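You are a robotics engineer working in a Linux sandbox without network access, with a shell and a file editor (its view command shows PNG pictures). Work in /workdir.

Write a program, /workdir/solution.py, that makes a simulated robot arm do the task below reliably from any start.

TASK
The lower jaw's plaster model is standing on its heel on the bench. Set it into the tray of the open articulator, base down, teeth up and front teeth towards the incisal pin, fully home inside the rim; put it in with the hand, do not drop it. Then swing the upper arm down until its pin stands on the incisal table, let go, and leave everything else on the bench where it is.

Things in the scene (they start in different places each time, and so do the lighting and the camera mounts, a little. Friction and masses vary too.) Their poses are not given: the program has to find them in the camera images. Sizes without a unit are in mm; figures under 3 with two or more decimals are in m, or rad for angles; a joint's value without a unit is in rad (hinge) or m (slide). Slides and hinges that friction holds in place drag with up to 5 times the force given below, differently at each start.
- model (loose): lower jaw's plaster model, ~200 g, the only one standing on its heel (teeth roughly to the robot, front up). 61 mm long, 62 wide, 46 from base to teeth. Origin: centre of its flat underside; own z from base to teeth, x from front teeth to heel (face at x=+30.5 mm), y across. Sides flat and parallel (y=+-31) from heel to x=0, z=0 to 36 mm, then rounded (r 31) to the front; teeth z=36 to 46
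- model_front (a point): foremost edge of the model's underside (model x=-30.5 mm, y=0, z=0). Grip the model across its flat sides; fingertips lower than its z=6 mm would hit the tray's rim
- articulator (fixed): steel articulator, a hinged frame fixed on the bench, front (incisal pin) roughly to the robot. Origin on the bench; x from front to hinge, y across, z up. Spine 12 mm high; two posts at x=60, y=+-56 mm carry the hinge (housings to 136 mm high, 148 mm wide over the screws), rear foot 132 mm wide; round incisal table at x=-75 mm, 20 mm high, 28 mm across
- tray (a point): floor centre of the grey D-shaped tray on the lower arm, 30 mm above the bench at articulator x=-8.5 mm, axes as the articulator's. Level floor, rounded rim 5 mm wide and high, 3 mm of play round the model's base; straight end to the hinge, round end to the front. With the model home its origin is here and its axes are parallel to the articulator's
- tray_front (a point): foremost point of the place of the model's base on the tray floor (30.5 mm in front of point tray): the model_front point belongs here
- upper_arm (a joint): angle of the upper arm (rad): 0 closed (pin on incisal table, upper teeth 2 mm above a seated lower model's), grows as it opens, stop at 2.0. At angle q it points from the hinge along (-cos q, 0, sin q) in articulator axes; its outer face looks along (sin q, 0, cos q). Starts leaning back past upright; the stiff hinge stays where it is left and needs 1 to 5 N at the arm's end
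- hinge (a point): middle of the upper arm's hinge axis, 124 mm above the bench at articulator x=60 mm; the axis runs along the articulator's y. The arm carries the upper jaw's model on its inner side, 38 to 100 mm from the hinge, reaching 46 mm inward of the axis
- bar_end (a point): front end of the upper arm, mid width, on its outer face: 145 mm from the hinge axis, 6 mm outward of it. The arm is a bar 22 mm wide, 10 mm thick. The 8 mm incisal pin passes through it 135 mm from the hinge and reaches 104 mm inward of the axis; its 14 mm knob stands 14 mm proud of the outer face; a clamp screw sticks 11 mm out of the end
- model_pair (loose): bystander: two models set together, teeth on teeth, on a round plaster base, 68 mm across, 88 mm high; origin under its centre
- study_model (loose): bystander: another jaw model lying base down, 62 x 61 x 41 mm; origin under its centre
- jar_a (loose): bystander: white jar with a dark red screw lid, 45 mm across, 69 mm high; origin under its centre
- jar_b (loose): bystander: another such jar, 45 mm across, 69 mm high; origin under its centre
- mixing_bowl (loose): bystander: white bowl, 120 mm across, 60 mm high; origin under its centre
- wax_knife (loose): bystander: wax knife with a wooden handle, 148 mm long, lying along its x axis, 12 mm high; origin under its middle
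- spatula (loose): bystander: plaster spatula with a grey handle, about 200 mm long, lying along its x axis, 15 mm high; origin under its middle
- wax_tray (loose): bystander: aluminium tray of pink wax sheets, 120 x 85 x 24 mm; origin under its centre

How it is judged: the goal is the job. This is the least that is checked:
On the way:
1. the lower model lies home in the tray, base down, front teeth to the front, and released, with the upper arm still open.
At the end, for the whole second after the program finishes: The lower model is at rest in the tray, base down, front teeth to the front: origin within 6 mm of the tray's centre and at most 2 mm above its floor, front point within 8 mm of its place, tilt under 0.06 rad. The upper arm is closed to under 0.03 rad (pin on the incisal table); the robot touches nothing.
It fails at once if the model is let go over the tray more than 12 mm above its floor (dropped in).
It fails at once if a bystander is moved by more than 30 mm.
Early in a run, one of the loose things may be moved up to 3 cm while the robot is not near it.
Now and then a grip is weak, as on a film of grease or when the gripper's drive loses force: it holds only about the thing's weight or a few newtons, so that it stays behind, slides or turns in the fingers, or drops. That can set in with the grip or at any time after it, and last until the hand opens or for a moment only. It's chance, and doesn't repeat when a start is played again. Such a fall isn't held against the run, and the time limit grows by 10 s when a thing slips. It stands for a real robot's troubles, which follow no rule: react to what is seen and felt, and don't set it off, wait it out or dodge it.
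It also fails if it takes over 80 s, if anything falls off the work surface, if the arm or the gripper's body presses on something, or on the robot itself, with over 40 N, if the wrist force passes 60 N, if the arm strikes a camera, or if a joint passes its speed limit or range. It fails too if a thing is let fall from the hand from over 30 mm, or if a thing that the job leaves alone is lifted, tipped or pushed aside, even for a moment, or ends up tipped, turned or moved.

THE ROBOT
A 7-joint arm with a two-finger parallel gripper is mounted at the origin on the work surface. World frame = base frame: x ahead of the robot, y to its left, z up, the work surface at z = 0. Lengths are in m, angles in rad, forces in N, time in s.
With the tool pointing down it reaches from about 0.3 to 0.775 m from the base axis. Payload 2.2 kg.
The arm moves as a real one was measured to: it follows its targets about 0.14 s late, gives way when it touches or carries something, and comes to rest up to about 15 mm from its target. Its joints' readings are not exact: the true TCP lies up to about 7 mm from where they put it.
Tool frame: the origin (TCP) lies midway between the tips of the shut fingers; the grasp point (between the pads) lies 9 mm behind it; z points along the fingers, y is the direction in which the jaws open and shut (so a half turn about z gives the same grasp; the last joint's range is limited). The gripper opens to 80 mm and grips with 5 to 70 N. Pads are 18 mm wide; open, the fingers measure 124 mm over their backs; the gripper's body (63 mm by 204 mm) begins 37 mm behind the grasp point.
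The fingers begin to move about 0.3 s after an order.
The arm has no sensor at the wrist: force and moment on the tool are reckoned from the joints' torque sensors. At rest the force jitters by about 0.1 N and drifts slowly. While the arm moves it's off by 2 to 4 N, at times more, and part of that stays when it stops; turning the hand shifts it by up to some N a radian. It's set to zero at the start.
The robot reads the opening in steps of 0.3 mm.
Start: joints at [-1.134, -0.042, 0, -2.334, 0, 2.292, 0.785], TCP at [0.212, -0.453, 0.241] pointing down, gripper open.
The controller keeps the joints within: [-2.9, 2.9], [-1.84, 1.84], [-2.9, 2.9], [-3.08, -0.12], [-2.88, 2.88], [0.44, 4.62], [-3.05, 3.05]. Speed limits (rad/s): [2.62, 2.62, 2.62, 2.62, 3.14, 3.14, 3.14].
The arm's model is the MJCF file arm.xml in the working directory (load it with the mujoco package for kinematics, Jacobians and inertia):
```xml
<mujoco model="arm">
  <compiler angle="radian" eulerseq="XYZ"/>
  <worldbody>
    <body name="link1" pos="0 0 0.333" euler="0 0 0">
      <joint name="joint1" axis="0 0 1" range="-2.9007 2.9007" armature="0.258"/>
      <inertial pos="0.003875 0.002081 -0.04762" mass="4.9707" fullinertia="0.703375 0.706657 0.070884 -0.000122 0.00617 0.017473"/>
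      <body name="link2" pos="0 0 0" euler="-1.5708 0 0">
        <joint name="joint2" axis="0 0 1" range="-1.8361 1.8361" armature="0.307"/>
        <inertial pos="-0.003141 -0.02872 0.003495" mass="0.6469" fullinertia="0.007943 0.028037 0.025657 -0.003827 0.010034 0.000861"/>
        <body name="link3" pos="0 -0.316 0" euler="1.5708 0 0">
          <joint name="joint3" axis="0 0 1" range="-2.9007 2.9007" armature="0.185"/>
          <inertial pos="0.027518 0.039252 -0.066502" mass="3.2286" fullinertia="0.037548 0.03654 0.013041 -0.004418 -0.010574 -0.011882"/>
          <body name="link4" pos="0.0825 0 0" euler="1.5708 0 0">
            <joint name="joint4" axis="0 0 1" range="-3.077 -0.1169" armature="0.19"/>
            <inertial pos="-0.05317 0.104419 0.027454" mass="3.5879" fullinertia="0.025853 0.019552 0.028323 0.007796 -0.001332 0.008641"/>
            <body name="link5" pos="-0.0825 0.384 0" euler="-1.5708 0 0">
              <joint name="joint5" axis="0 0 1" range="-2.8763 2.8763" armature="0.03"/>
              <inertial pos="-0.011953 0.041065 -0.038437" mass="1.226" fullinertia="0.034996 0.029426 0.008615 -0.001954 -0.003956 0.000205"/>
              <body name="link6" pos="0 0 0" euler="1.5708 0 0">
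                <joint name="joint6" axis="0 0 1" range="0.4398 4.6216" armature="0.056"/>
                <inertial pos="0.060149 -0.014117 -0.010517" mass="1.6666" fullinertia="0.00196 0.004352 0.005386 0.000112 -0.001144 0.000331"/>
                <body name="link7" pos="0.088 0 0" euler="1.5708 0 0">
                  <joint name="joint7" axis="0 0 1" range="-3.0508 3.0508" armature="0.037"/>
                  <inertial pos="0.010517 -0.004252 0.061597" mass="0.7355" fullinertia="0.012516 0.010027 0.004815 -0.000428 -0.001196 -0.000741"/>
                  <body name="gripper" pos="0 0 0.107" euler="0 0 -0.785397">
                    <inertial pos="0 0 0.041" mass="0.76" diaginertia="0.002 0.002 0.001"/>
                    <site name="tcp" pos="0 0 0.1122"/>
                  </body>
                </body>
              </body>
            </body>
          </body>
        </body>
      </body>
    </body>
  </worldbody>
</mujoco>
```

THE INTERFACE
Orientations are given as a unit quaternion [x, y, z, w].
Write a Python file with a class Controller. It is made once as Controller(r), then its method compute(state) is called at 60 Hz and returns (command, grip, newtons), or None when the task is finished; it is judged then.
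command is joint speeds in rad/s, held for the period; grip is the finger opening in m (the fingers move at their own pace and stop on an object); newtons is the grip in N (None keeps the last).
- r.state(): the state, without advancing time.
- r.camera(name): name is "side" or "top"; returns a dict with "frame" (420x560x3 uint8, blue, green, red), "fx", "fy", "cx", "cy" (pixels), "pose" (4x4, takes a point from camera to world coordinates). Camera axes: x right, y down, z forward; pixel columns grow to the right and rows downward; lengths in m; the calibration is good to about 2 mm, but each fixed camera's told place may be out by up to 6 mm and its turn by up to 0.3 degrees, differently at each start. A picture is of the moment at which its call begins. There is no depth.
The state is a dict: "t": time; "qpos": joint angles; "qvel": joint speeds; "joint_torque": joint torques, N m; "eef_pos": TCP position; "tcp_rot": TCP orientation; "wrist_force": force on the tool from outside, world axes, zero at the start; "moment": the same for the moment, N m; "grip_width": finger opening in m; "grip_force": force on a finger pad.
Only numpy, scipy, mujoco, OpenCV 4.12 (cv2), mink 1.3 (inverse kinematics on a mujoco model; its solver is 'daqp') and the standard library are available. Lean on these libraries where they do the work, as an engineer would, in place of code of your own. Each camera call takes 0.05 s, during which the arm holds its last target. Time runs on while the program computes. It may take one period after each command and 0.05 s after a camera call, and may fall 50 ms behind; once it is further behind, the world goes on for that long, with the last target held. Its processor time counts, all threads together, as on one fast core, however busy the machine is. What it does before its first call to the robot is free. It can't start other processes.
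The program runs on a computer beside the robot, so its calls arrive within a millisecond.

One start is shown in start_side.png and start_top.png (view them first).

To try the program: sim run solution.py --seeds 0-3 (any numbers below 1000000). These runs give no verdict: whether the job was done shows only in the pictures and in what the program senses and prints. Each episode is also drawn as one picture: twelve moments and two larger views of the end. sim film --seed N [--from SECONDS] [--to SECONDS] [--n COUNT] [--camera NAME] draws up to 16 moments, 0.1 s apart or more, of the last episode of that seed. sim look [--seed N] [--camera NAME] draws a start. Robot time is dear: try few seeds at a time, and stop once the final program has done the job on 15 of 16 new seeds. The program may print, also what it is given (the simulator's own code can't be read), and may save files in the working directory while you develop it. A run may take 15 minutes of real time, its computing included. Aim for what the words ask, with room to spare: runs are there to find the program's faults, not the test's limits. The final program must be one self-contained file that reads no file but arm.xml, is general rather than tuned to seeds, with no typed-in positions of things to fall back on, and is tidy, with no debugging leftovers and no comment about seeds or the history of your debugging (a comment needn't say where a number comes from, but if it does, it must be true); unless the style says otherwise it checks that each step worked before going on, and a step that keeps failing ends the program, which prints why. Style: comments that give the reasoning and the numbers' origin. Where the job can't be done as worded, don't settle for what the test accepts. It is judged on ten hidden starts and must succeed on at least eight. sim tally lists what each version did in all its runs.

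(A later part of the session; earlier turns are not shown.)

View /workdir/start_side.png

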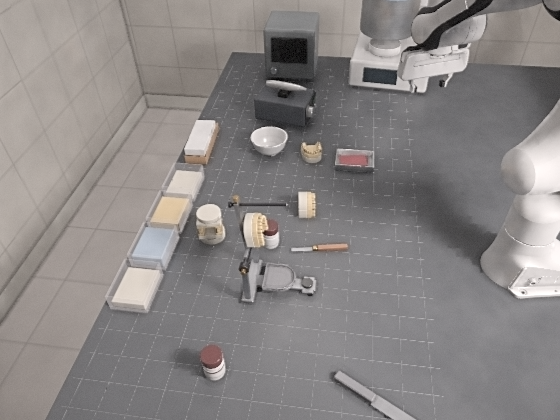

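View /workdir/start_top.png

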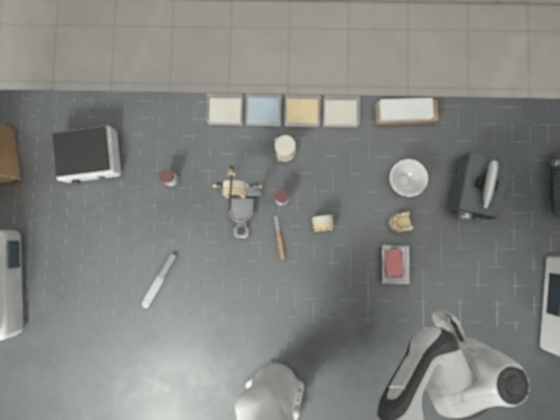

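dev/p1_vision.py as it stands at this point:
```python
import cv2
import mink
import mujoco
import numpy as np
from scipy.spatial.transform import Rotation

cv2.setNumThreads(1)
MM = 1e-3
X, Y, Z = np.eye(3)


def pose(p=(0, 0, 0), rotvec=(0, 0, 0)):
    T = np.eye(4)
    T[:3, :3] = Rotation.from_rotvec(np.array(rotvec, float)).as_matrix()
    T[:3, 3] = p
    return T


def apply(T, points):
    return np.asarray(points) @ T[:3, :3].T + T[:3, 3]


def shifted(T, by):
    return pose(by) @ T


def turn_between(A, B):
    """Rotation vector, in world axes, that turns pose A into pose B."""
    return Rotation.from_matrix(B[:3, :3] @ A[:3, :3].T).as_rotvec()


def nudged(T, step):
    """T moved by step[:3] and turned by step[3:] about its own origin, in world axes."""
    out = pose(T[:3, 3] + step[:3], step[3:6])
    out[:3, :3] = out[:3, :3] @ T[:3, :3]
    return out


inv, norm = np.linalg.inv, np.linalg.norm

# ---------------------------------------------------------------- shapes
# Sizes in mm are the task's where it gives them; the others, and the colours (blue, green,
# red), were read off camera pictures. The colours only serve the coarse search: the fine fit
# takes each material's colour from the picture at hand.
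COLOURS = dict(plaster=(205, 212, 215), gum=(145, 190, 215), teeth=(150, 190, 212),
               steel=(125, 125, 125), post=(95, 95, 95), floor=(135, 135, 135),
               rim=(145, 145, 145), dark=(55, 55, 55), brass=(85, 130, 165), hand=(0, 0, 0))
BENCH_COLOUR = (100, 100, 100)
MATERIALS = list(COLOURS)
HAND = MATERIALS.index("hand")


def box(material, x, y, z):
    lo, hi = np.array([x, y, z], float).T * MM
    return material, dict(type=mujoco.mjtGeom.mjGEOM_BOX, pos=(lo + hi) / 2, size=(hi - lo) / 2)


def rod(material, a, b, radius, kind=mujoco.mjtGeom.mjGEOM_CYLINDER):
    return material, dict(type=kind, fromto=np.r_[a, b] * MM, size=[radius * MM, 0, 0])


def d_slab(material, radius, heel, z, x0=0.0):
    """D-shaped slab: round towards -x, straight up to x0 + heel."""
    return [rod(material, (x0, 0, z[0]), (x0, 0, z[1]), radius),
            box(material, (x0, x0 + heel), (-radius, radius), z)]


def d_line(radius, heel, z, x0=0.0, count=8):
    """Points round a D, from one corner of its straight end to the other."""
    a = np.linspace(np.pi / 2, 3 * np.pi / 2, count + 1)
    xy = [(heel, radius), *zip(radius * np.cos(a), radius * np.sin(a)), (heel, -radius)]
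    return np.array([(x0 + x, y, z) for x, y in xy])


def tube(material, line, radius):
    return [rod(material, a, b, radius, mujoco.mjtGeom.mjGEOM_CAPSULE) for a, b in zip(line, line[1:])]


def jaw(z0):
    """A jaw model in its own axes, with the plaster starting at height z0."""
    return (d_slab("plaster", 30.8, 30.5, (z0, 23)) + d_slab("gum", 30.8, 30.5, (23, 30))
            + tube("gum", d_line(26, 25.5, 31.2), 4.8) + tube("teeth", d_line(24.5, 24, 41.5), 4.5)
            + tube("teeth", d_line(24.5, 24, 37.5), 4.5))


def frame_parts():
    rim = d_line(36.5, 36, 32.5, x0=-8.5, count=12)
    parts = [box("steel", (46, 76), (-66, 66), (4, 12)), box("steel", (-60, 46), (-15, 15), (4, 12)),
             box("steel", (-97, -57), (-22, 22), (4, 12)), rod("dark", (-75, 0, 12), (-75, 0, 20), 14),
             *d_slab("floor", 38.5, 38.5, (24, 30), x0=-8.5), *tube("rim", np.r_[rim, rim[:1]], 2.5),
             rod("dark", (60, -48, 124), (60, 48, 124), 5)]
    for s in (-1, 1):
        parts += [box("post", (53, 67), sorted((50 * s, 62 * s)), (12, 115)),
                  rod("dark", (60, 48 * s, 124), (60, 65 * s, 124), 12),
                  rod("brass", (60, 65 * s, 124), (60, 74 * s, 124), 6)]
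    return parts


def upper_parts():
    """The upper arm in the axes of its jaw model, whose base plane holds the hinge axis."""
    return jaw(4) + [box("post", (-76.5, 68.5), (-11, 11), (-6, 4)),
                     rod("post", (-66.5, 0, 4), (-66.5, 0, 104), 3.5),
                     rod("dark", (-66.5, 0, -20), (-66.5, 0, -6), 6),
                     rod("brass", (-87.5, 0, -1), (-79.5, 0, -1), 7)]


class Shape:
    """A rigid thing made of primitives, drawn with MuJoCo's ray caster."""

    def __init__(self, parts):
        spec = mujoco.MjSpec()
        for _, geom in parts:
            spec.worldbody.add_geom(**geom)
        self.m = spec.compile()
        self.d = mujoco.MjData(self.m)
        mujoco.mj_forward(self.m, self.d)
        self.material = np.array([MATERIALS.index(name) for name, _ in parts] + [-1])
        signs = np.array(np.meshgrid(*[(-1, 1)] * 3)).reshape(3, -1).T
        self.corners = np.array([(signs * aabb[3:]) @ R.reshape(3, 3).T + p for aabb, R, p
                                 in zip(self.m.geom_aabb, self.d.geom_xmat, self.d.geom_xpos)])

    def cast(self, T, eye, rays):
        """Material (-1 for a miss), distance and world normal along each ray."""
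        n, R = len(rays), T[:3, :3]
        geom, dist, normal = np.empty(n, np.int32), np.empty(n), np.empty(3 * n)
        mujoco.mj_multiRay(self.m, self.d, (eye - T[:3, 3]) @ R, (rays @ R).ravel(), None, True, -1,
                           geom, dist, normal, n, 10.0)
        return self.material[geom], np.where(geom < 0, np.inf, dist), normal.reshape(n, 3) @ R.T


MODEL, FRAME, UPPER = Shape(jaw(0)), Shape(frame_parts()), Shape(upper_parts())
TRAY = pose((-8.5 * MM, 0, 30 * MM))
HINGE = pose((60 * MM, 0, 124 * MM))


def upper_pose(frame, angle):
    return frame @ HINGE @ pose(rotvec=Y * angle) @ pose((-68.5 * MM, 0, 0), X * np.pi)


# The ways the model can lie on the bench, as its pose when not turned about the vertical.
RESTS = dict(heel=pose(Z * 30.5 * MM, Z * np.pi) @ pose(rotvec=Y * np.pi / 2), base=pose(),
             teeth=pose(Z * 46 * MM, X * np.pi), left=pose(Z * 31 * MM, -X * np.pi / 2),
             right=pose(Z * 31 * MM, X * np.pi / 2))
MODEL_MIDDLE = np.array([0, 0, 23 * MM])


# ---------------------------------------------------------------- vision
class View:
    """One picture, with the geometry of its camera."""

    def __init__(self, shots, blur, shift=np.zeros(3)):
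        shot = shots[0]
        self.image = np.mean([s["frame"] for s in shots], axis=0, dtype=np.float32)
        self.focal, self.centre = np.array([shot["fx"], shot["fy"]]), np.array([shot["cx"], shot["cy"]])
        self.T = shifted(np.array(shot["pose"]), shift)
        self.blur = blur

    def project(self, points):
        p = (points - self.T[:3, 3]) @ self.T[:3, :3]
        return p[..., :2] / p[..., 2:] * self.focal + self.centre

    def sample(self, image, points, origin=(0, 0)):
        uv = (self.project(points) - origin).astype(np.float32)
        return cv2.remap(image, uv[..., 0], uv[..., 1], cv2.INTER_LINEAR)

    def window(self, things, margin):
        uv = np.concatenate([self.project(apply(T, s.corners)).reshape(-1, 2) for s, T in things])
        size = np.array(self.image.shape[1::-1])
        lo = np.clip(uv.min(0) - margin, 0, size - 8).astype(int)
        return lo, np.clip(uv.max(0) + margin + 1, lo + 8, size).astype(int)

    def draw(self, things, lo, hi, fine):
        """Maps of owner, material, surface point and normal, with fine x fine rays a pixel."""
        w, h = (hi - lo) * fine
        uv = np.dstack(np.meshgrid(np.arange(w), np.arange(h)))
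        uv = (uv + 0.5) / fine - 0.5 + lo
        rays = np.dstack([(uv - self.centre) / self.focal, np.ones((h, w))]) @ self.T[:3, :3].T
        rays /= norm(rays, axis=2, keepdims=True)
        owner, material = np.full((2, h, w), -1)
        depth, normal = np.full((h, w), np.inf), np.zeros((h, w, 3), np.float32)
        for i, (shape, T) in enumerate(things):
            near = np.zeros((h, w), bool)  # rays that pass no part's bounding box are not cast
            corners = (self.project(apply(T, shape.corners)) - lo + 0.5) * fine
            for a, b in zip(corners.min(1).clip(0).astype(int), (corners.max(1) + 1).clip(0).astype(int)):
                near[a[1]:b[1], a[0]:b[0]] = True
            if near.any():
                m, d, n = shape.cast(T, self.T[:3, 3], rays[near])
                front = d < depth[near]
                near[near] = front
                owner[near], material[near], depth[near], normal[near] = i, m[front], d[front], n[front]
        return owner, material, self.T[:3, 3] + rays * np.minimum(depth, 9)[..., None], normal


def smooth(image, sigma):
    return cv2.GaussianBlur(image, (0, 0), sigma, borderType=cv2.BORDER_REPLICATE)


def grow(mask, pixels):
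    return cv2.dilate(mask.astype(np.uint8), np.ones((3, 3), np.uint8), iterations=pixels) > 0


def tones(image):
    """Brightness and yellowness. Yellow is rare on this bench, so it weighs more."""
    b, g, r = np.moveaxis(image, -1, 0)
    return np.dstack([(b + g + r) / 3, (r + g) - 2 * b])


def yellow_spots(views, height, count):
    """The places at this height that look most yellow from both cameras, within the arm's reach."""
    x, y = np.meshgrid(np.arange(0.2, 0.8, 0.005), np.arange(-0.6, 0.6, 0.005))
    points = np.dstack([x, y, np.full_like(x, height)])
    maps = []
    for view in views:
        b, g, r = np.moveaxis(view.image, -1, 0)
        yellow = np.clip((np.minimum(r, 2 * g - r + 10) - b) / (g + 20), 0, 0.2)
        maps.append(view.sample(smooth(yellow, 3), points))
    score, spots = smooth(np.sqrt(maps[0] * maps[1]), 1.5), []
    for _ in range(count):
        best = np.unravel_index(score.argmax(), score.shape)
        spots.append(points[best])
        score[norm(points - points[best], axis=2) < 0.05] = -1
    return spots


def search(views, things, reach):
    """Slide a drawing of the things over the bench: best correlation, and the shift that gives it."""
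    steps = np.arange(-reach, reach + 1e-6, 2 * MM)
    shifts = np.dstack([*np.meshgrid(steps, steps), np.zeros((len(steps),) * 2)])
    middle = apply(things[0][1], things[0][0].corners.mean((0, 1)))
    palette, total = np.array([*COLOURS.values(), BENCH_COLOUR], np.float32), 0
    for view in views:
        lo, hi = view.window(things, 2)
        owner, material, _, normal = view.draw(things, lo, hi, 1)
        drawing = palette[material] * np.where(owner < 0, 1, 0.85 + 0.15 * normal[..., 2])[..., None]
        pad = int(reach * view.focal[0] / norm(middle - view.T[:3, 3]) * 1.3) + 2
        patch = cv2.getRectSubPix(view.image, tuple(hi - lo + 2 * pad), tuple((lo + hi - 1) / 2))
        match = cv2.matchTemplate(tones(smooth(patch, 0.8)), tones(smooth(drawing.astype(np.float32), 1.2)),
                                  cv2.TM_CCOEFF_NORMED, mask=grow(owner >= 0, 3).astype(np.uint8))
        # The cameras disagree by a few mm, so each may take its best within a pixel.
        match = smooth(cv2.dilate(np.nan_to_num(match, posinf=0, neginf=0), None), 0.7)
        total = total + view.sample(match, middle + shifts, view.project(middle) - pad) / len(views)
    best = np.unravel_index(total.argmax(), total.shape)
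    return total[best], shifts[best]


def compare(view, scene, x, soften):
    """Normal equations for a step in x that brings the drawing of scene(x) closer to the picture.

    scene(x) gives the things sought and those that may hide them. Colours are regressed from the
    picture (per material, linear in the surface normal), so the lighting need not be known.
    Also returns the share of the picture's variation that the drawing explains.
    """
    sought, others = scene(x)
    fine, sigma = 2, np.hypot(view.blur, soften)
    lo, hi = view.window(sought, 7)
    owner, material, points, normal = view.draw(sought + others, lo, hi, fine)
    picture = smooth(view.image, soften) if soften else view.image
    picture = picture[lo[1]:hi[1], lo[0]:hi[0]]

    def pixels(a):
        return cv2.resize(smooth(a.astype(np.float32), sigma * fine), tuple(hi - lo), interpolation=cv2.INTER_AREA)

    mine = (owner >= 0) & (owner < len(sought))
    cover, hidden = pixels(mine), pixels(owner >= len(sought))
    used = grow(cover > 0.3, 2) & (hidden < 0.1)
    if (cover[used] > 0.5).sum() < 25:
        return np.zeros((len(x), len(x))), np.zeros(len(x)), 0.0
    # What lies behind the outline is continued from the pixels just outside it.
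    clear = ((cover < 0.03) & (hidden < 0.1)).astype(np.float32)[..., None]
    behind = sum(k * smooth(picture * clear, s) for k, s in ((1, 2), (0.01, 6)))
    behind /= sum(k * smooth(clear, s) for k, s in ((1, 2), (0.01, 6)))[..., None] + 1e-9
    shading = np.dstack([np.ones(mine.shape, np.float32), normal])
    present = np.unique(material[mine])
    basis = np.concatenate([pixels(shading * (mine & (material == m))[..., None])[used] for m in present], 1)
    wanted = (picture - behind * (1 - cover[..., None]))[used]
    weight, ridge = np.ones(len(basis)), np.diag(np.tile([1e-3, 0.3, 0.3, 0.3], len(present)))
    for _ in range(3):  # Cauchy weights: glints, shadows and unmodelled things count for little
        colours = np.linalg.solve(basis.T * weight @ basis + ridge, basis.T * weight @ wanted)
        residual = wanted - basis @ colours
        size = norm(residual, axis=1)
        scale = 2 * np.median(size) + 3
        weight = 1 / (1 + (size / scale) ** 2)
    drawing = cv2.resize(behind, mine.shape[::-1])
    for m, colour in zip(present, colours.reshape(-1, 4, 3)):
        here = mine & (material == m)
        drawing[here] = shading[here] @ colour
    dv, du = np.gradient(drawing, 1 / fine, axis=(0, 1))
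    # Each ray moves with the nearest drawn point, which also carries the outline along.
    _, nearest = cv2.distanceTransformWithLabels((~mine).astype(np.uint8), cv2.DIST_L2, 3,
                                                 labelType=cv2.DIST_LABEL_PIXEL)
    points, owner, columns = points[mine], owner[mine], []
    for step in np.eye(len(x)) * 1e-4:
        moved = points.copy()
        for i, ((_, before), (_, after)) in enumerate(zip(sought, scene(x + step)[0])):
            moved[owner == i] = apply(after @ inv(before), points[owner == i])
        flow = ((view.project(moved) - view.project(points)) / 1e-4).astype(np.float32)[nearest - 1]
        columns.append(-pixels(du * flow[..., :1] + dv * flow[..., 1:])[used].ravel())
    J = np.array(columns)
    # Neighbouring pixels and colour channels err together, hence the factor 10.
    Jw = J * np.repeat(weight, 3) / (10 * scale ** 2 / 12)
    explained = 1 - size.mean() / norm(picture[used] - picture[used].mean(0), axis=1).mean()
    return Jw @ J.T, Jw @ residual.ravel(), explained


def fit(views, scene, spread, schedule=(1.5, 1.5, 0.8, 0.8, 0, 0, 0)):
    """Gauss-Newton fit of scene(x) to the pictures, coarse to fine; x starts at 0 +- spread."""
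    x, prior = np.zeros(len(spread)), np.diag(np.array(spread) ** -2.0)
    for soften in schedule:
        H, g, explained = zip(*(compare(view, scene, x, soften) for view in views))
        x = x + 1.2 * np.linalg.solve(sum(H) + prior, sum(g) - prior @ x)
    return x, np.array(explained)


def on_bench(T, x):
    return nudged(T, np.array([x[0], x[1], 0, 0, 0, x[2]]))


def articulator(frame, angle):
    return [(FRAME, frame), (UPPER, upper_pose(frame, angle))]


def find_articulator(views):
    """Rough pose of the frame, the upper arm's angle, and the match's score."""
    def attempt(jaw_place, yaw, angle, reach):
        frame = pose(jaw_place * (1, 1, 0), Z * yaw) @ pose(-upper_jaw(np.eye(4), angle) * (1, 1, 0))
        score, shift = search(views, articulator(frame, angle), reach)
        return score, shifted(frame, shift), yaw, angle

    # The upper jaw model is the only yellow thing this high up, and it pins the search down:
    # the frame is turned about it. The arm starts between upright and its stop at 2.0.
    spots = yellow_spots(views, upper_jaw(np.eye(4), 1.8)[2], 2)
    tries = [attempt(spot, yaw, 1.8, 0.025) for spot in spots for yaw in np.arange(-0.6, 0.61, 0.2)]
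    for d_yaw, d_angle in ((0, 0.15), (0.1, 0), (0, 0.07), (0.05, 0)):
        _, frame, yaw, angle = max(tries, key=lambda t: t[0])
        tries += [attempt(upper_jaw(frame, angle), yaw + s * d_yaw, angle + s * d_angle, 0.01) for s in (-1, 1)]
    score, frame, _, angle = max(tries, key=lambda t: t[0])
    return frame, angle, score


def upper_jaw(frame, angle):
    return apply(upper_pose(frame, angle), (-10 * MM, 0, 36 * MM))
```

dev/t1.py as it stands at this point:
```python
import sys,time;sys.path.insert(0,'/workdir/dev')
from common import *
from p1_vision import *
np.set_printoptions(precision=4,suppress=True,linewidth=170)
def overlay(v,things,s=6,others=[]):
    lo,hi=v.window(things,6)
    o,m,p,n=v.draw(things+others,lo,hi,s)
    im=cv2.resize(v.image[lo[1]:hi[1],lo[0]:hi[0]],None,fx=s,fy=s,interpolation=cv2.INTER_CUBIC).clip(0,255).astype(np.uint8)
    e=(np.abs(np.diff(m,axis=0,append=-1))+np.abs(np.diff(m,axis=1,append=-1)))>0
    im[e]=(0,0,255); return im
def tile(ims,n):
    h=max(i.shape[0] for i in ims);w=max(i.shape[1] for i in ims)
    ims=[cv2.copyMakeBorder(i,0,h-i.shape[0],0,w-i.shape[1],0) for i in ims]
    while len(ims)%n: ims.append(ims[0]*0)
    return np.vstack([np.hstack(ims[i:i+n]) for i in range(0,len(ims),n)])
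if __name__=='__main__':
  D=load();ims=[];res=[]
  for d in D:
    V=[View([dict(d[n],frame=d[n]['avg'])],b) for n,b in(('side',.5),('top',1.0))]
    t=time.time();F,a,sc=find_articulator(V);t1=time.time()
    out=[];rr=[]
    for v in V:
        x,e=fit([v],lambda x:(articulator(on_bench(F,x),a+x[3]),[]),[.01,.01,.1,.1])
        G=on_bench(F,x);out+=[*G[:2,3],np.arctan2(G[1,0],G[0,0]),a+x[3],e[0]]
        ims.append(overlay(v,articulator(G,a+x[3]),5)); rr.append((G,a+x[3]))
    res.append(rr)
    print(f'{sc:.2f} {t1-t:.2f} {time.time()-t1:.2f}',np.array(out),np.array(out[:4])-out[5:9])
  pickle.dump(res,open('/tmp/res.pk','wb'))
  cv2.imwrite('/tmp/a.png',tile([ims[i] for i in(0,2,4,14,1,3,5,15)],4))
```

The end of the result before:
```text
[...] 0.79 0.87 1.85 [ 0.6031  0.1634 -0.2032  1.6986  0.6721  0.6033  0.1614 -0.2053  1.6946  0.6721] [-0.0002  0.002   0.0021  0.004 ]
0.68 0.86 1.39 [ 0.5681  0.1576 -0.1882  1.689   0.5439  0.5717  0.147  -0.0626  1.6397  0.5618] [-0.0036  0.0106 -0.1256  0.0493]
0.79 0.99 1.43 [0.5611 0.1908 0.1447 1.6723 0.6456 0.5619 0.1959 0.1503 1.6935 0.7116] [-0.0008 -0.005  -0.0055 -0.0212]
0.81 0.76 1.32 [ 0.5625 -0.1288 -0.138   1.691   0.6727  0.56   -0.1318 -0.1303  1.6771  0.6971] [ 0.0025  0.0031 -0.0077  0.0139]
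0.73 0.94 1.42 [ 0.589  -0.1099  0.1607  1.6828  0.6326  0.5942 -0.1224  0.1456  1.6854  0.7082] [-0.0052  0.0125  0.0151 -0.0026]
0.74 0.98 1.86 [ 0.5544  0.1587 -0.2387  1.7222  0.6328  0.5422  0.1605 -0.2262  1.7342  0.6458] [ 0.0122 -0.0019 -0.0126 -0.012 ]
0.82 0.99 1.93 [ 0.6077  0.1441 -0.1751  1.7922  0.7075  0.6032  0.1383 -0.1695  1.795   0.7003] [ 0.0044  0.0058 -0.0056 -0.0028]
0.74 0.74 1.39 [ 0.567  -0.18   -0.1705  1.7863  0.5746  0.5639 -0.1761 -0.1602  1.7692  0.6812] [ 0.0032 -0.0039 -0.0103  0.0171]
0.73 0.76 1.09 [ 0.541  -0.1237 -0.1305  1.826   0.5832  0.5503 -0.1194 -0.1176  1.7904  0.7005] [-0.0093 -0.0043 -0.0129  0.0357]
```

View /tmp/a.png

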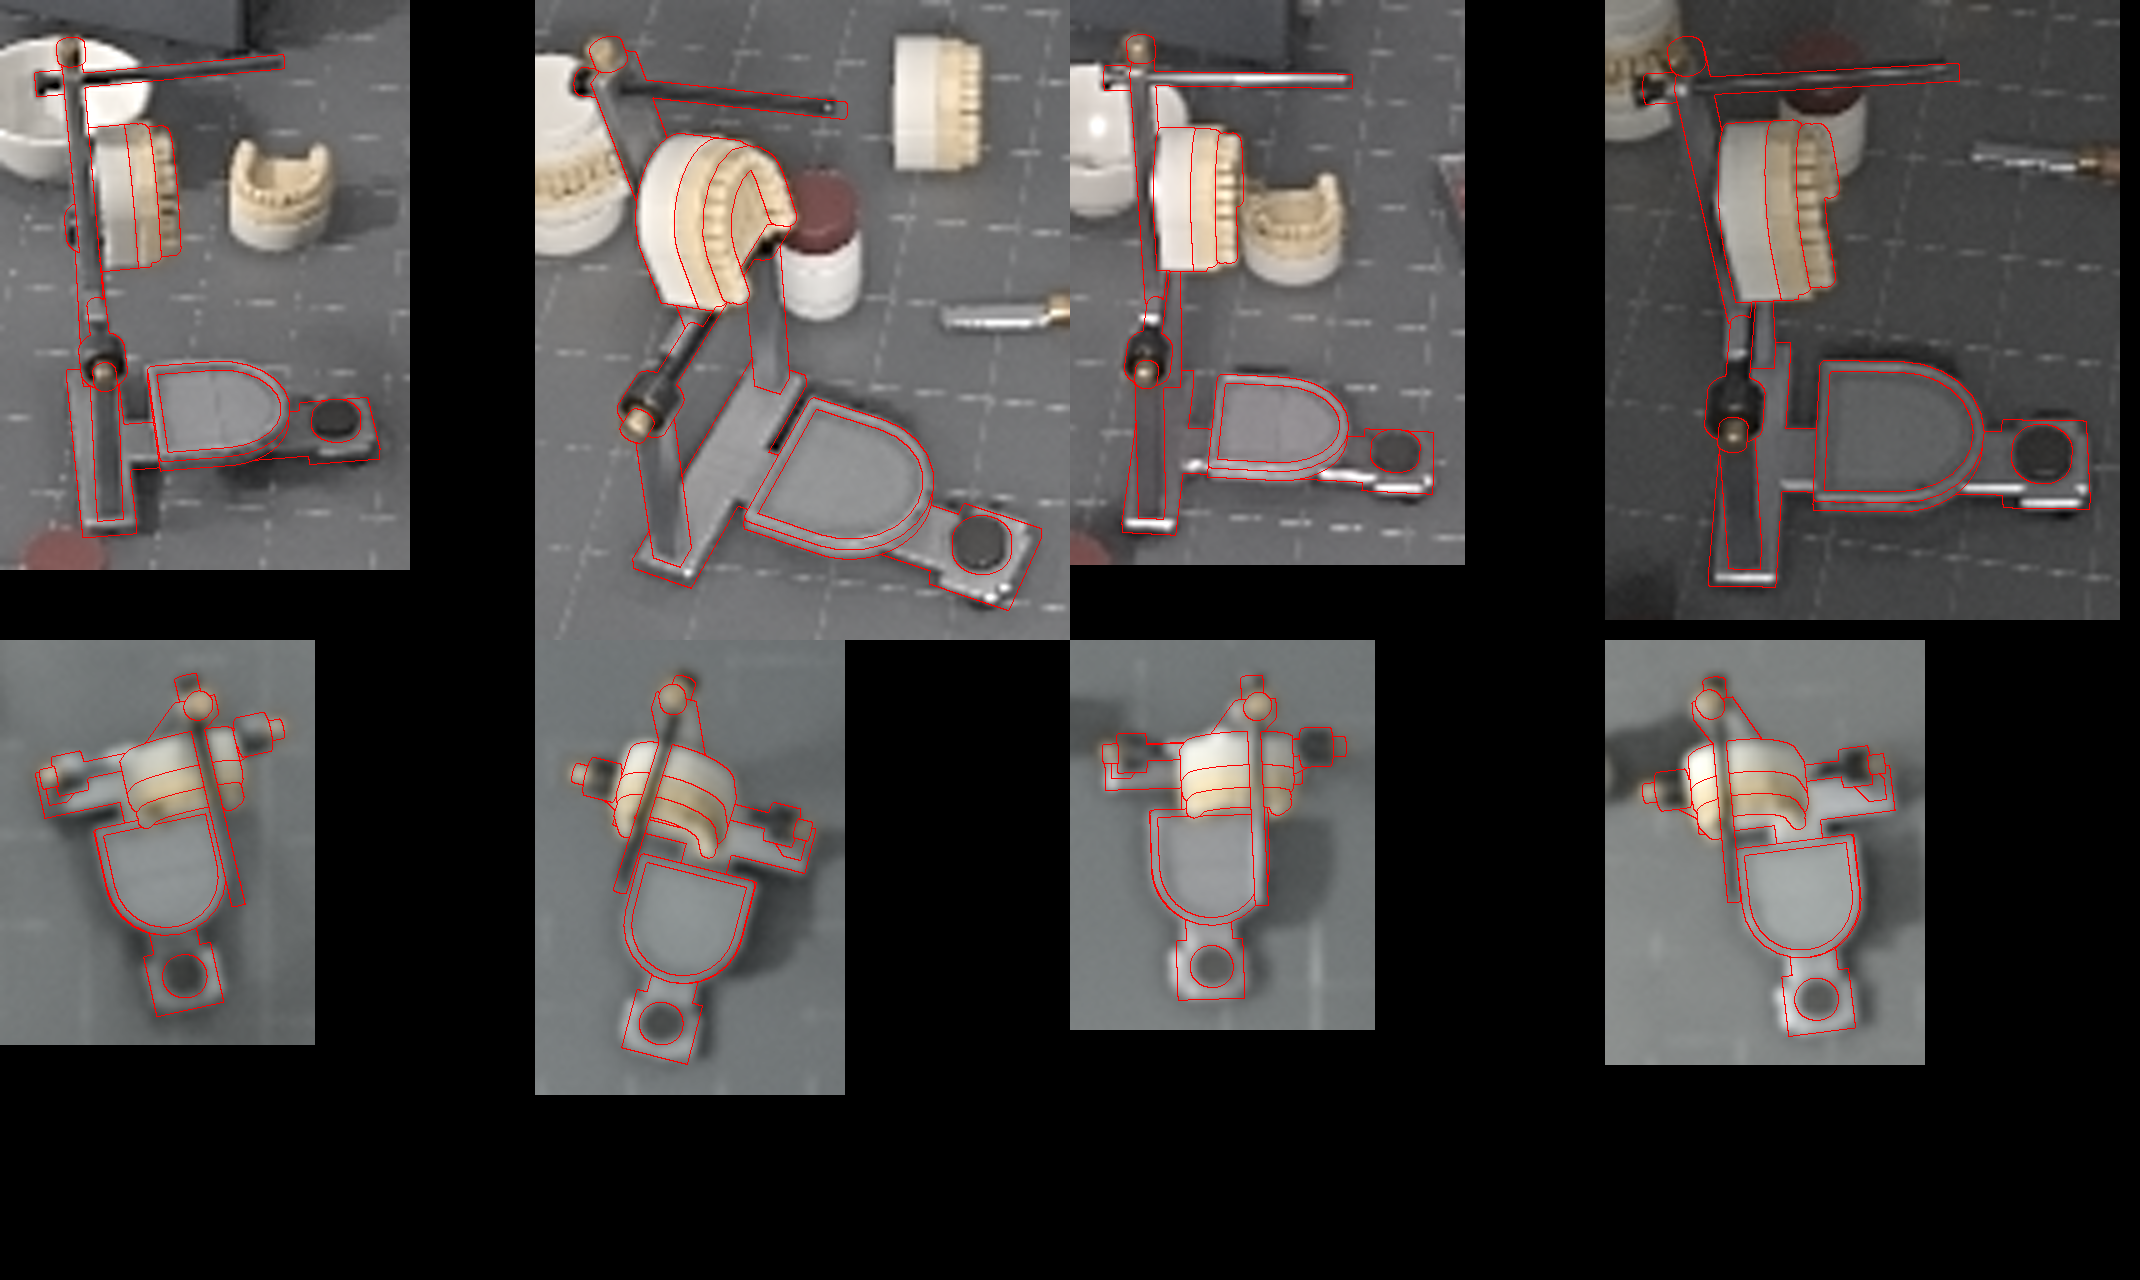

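```bash
cd /workdir; cat >> dev/p1_vision.py <<'E'


def survey(views, frame, angle, schedule):
    """Fine fit of the articulator: its pose as each camera places it, and the upper arm's angle."""
    def scene(x, camera):
        return articulator(on_bench(frame, [*x[2 * camera:][:2], x[4]]), angle + x[5]), []
    x, explained = fit(views, scene, [0.01] * 4 + [0.1, 0.1], schedule)
    return [scene(x, camera)[0][0][1] for camera in range(2)], angle + x[5], explained
E
python - <<'E'
s=open('/workdir/dev/p1_vision.py').read()
s=s.replace("compare(view, scene, x, soften) for view in views","compare(view, lambda y: scene(y, camera), x, soften)\n                                for camera, view in enumerate(views)").replace("x + 1.2 *","x + 1.4 *")
open('/workdir/dev/p1_vision.py','w').write(s)
E
cat > dev/t2.py <<'E'
from t1 import *
D=load();ims=[];acc={}
for d in D:
    V=[View([dict(d[n],frame=d[n]['avg'])],b) for n,b in(('side',.5),('top',1.0))]
    F,a,sc=find_articulator(V)
    f=lambda G,a:np.array([*G[0][:2,3]*1e3,*G[1][:2,3]*1e3,np.arctan2(G[0][1,0],G[0][0,0])*100,a*100])
    t=time.time();G,a1,e=survey(V,F,a,[2,2,2,1,1,1,0,0,0]);t=time.time()-t
    G2,a2,e=survey(V,F,a,[2]*6+[1]*6+[0]*10)
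    print(f'{t:.1f}',f(G2,a2).round(1),(f(G,a1)-f(G2,a2)).round(1),(f([F,F],a)-f(G2,a2)).round(1),e)
    for k,(v,g) in enumerate(zip(V,G2)):
        for z in(12,20,33):
            x,y=np.meshgrid(np.arange(-110,90,.25),np.arange(-80,80,.25))
            acc.setdefault((k,z),[]).append(v.sample(v.image,apply(g,np.dstack([x,y,x*0+z])*MM)))
out=[]
for (k,z),L in acc.items():
    im=((np.mean(L,0)-50)*2).clip(0,255).astype(np.uint8)
    P=lambda x,y:(int((x+110)*4),int((y+80)*4))
    for x in range(-100,90,10):
        for y in range(-70,80,10): cv2.circle(im,P(x,y),3 if x==0 or y==0 else 1,(0,255,0),-1)
    if z==33: cv2.polylines(im,[np.array([P(*p[:2]) for p in d_line(36.5,36,0,-8.5,30)])],True,(0,0,255))
    if z==20: cv2.circle(im,P(-75,0),56,(0,0,255))
    out.append(im)
cv2.imwrite('/tmp/a.png',tile([out[i] for i in(0,3,1,4,2,5)],2))
E
cd dev; OMP_NUM_THREADS=1 python t2.py
```

View /tmp/a.png

```text
2.2 [ 559.9 -164.2  557.6 -159.2   22.2  160.4] [ 0.1  0.1  0.1  0.   0.2 -0.1] [ 2.1  4.   4.4 -0.9  2.8 -2.4] [0.6332 0.6317]
1.9 [581.  147.2 585.5 142.  -23.8 179.3] [-0.   0.2  0.   0.1  0.  -0.4] [ 6.3 -4.1  1.7  1.1 -1.2 -6.3] [0.6779 0.6945]
1.3 [ 549.6 -166.9  546.8 -169.6    6.   161.2] [-0.2 -0.1  0.1  0.  -0.1 -0.2] [ -5.9   3.4  -3.    6.1 -11.    3.8] [0.6713 0.706 ]
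2.2 [562.1 147.7 561.7 145.3 -20.5 171.9] [-0.3  0.  -0.   0.1 -0.1  0.2] [0.8 0.6 1.2 3.  0.5 1.1] [0.646 0.66 ]
1.5 [ 545.1 -167.9  541.8 -168.7  -10.8  180.9] [-0.4  0.4 -0.2  0.  -0.1  0.2] [-1.4  3.3  1.9  4.1 -4.2 -0.9] [0.594  0.6736]
1.7 [603.2 163.4 602.9 161.3 -20.3 170.3] [-0.1  0.1  0.   0.1 -0.1 -0.3] [ 2.  -1.4  2.4  0.7  0.3 -5.3] [0.6744 0.6715]
1.7 [578.  149.7 576.5 146.7  -5.7 159. ] [-1.7  0.8 -0.6  0.  -0.3  1. ] [-12.8  10.4 -11.3  13.4 -19.3  14. ] [0.6553 0.6925]
1.7 [560.9 190.3 562.1 195.8  14.5 169. ] [ 0.   0.1  0.4  0.3 -0.  -0.9] [ 2.2  6.2  0.9  0.6  0.5 -4. ] [0.651  0.7133]
1.8 [ 562.8 -128.6  559.2 -131.8  -13.3  169.2] [-0.2 -0.3  0.1  0.1 -0.1 -0.3] [ 1.2  0.1  4.8  3.3 -1.7 -4.2] [0.6745 0.6949]
1.6 [ 588.3 -109.5  594.5 -122.7   15.1  168.3] [ 0.2  0.1 -0.1 -0.   0.1  0.1] [ 7.7 -7.   1.5  6.2 -0.1 -3.3] [0.6368 0.7081]
2.3 [554.6 158.6 542.2 160.5 -23.5 172. ] [-0.2 -0.   0.   0.1 -0.   0.2] [-4.3  5.5  8.   3.6 -1.5  1. ] [0.6323 0.6497]
2.0 [607.9 144.4 603.  138.2 -17.2 179.9] [-0.2 -0.1  0.2  0.   0.  -0.3] [-2.8 -1.9  2.1  4.3 -2.8  0.1] [0.7115 0.7018]
1.8 [ 567.8 -182.6  563.1 -175.9  -16.   177.8] [-0.6  0.8 -0.   0.1 -0.2  0.3] [-2.1  6.   2.6 -0.7  1.   2.2] [0.5811 0.6804]
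1.7 [ 541.9 -125.7  549.6 -119.5  -11.7  180.8] [-0.2  0.2 -0.1  0.  -0.   0.1] [ 4.6  5.9 -3.1 -0.2  1.7 -0.8] [0.5931 0.6933]
```

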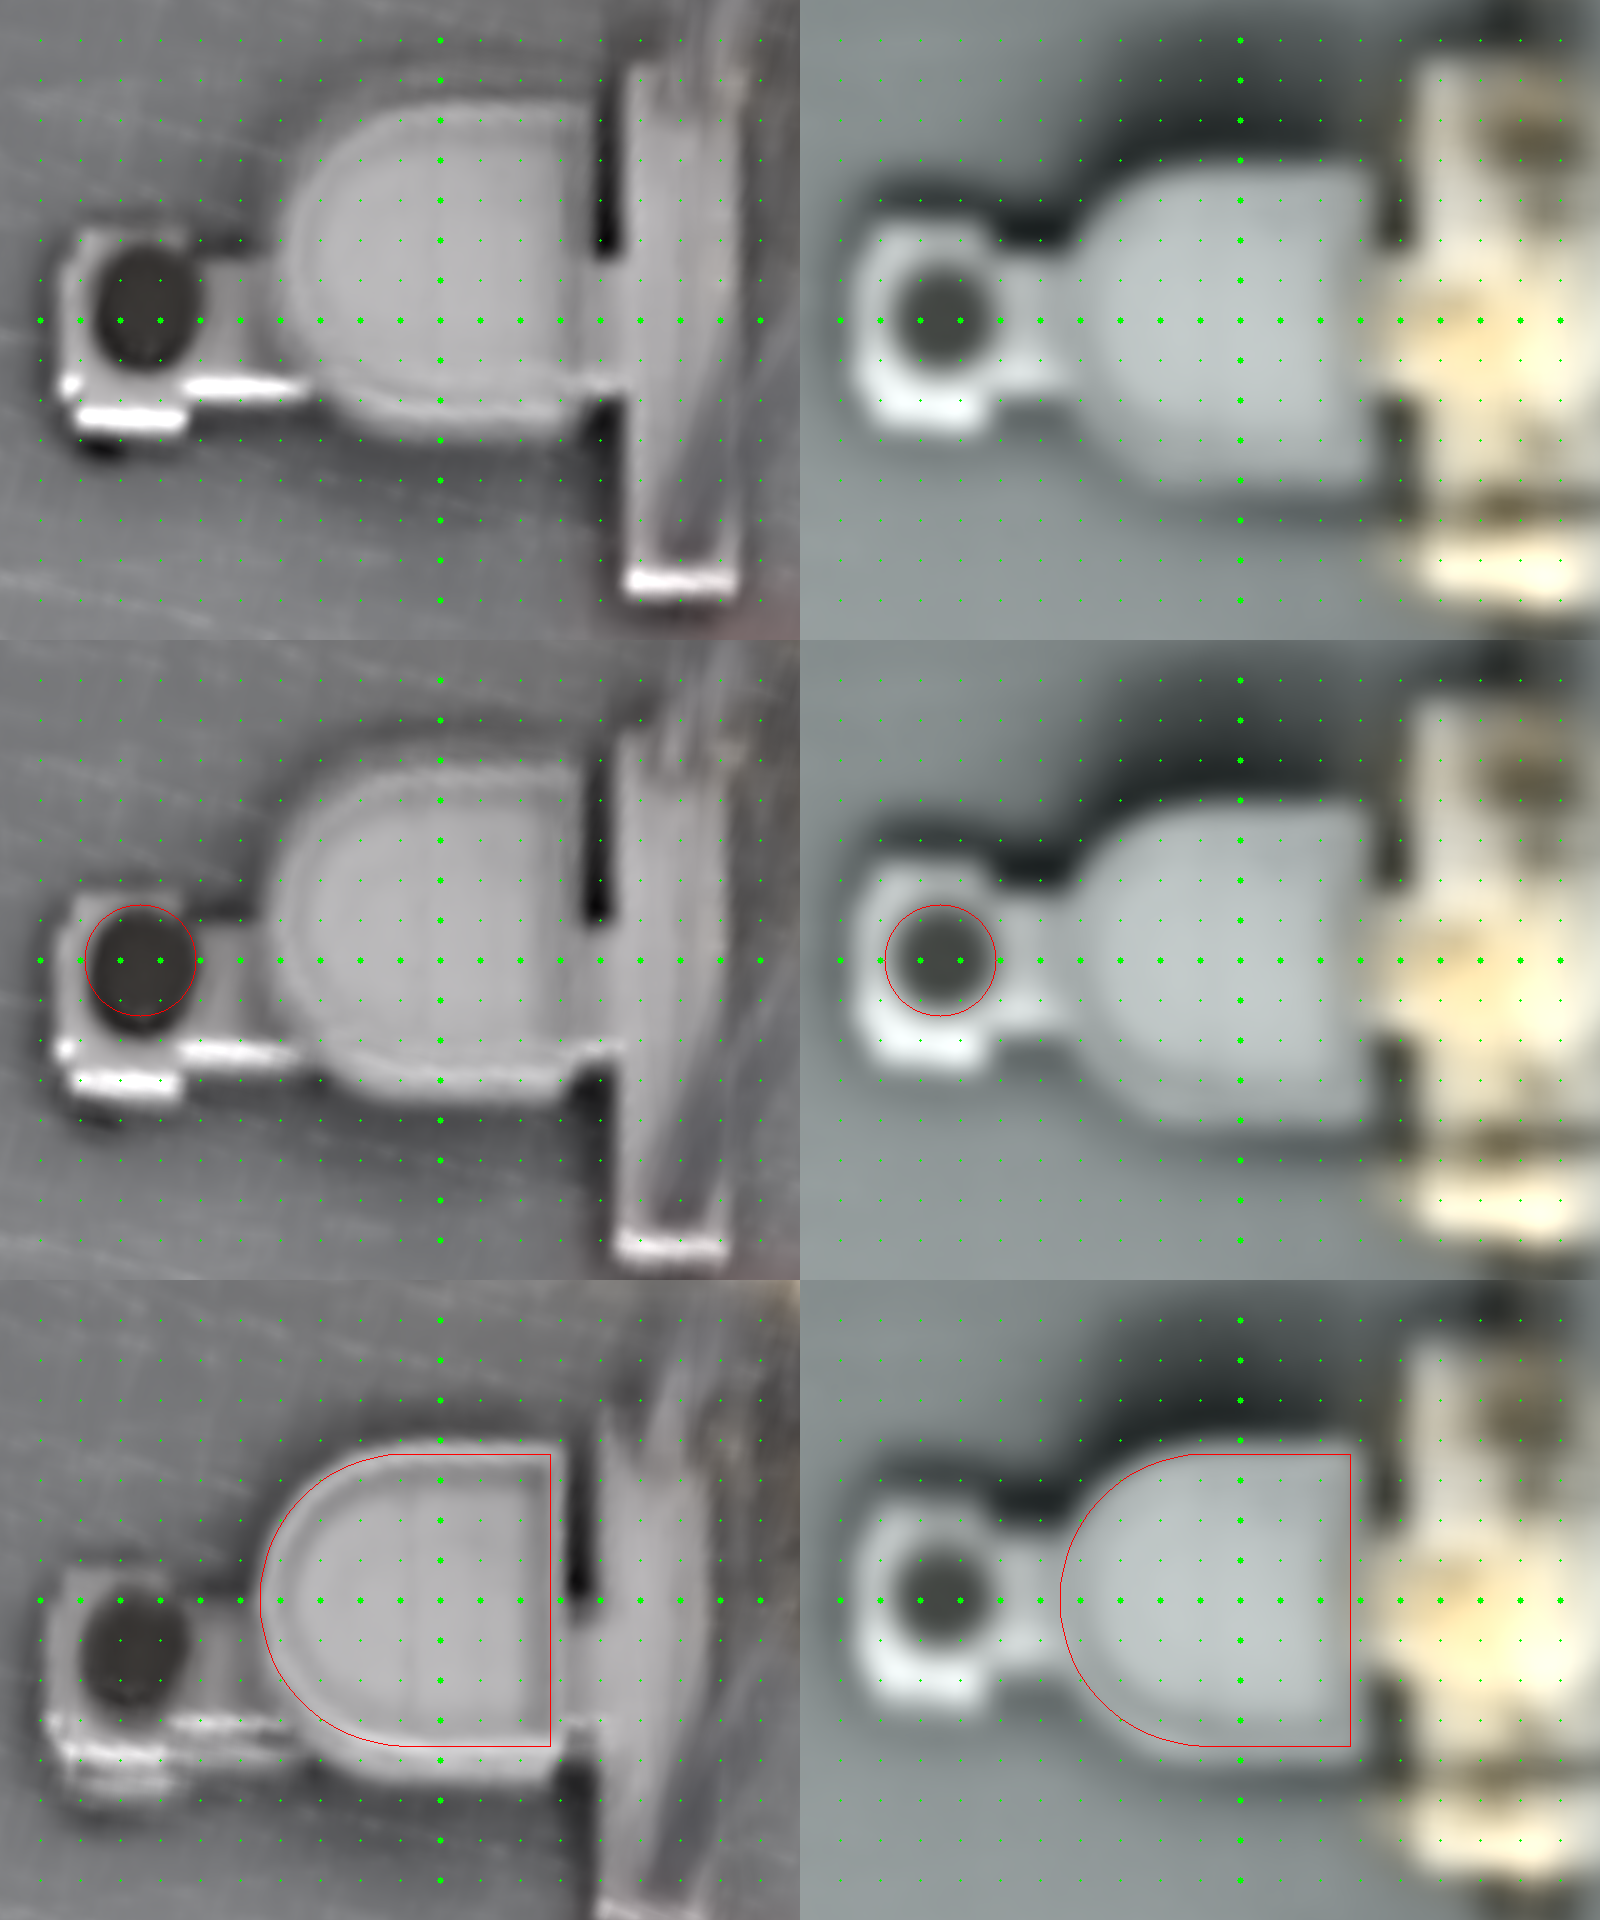

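```bash
cd /workdir/dev; python - <<'E'
s=open('p1_vision.py').read()
s=s.replace('(46, 76), (-66, 66)','(46, 74), (-66, 66)').replace('(-60, 46), (-15, 15)','(-95, 46), (-17, 17)').replace('(-97, -57), (-22, 22)','(-91, -63), (-25, 25)').replace('(-75, 0, 12), (-75','(-75, 0, 15), (-75')
s+='''

def find_model(views, rests, yaws, spots):
    """Best rough match of the model lying in one of these ways near one of these spots."""
    tries = []
    for spot in spots:
        for rest in rests:
            for yaw in yaws:
                T = pose(rotvec=Z * yaw) @ RESTS[rest]
                T = shifted(T, (spot - apply(T, (0, 0, 34 * MM))) * (1, 1, 0))
                score, shift = search(views, [(MODEL, T)], 0.025)
                tries.append((score, shifted(T, shift)))
    return sorted(tries, key=lambda t: -t[0])
'''
open('p1_vision.py','w').write(s)
E
cat > t3.py <<'E'
from t1 import *
D=load();ims=[]
for d in D:
    V=[View([dict(d[n],frame=d[n]['avg'])],b) for n,b in(('side',.5),('top',1.0))]
    F,a,sc=find_articulator(V)
    G,a,e=survey(V,F,a,[2,2,2,2,1,1,1,0,0,0])
    mid=(G[0][:3,3]+G[1][:3,3])/2
    for v,g in zip(V,G): v.T=shifted(v.T,mid-g[:3,3])
    t=time.time();sp=yellow_spots(V,.04,5)
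    R=[find_model(V,['heel'],np.arange(-.75,.8,.25),[s])[0] for s in sp];t=time.time()-t
    sc,T=max(R,key=lambda t:t[0])
    o=[]
    for vs in(V,V[:1],V[1:]):
        x,e=fit(vs,lambda x,c:([(MODEL,on_bench(T,x))],[]),[.01,.01,.2]);M=on_bench(T,x);o.append([*M[:2,3]*1e3,100*np.arctan2(-M[1,2],-M[0,2])])
        if len(vs)==2: ims+=[overlay(v,[(MODEL,M)],7) for v in V];ee=e
    x,e=fit(V,lambda x,c:([(MODEL,nudged(T,x))],[]),[.01]*3+[.2]*3,[1.5,1.5,1,1,0,0,0,0,0]);M6=nudged(T,x)
    o=np.array(o);print(f'{t:.2f}',np.round([r[0] for r in R],2),o[0].round(1),(o[1]-o[2]).round(1),ee.round(2),(x[2:5]*[1e3,100,100]).round(1))
cv2.imwrite('/tmp/a.png',tile(ims[:24],6))
E
OMP_NUM_THREADS=1 python t3.py
```

View /tmp/a.png

```text
0.47 [0.68 0.89 0.5  0.45 0.5 ] [574.5 200.   -2.4] [-1.3 -4.3 -1.1] [0.71 0.84] [  4.5 -17.2  -4. ]
0.53 [0.64 0.9  0.58 0.34 0.51] [ 596.7 -123.8   10.5] [ 1.1 -1.2 -1.5] [0.81 0.86] [  2.1 -28.1  -5.4]
0.44 [0.58 0.88 0.56 0.37 0.33] [547.6 137.5 -17.6] [-0.1 -0.4  1.7] [0.79 0.86] [ 0.6 -7.6  1.8]
0.44 [0.66 0.91 0.58 0.58 0.34] [ 586.4 -139.2  -22.3] [ 0.6  0.1 -0.5] [0.77 0.85] [  0.9 -22.5   5.6]
0.43 [0.65 0.86 0.46 0.47 0.58] [598.6 185.1 -18.4] [-2.5 -3.   2.1] [0.74 0.84] [  3.9 -12.2  -0.7]
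0.45 [0.68 0.9  0.54 0.51 0.52] [ 581.  -166.2  -16.5] [ 1.6 -1.9  2.6] [0.76 0.87] [  4.5 -24.2   2.9]
0.51 [0.63 0.87 0.52 0.39 0.43] [ 609.4 -148.2   -7.4] [-1.7 -3.3 -0.4] [0.65 0.86] [  3.7 -20.9   4.2]
0.55 [0.64 0.92 0.56 0.39 0.6 ] [ 599.4 -175.2   -7. ] [ 0.2 -2.   1.9] [0.78 0.87] [  4.8 -30.7  -0.4]
0.44 [0.66 0.89 0.58 0.39 0.46] [584.1 191.9  16.5] [-0.8 -1.1  0.3] [0.81 0.86] [ 1.2 -7.2 -1.2]
0.43 [0.71 0.89 0.54 0.53 0.6 ] [602.3 154.   22.9] [-0.9 -6.6  1.3] [0.69 0.83] [  7.8 -10.3  -3.4]
0.40 [0.65 0.9  0.59 0.58 0.64] [ 551.3 -125.8  -18.7] [ 1.2 -0.7 -0.8] [0.7  0.85] [  3.1 -28.1   2.6]
0.62 [0.66 0.91 0.56 0.4  0.52] [ 575.9 -183.2   16. ] [ 0.4 -3.9 -2.1] [0.78 0.88] [  4.7 -30.4  -5.5]
0.45 [0.69 0.87 0.58 0.52 0.6 ] [559.7 200.4 -13.6] [-2.7 -2.4  2.4] [0.73 0.85] [  3.8 -11.4  -1.6]
0.63 [0.71 0.88 0.58 0.49 0.56] [602.7 192.3 -18.9] [-2.  -3.3  2.5] [0.73 0.85] [  4.6 -12.1  -0.5]
```

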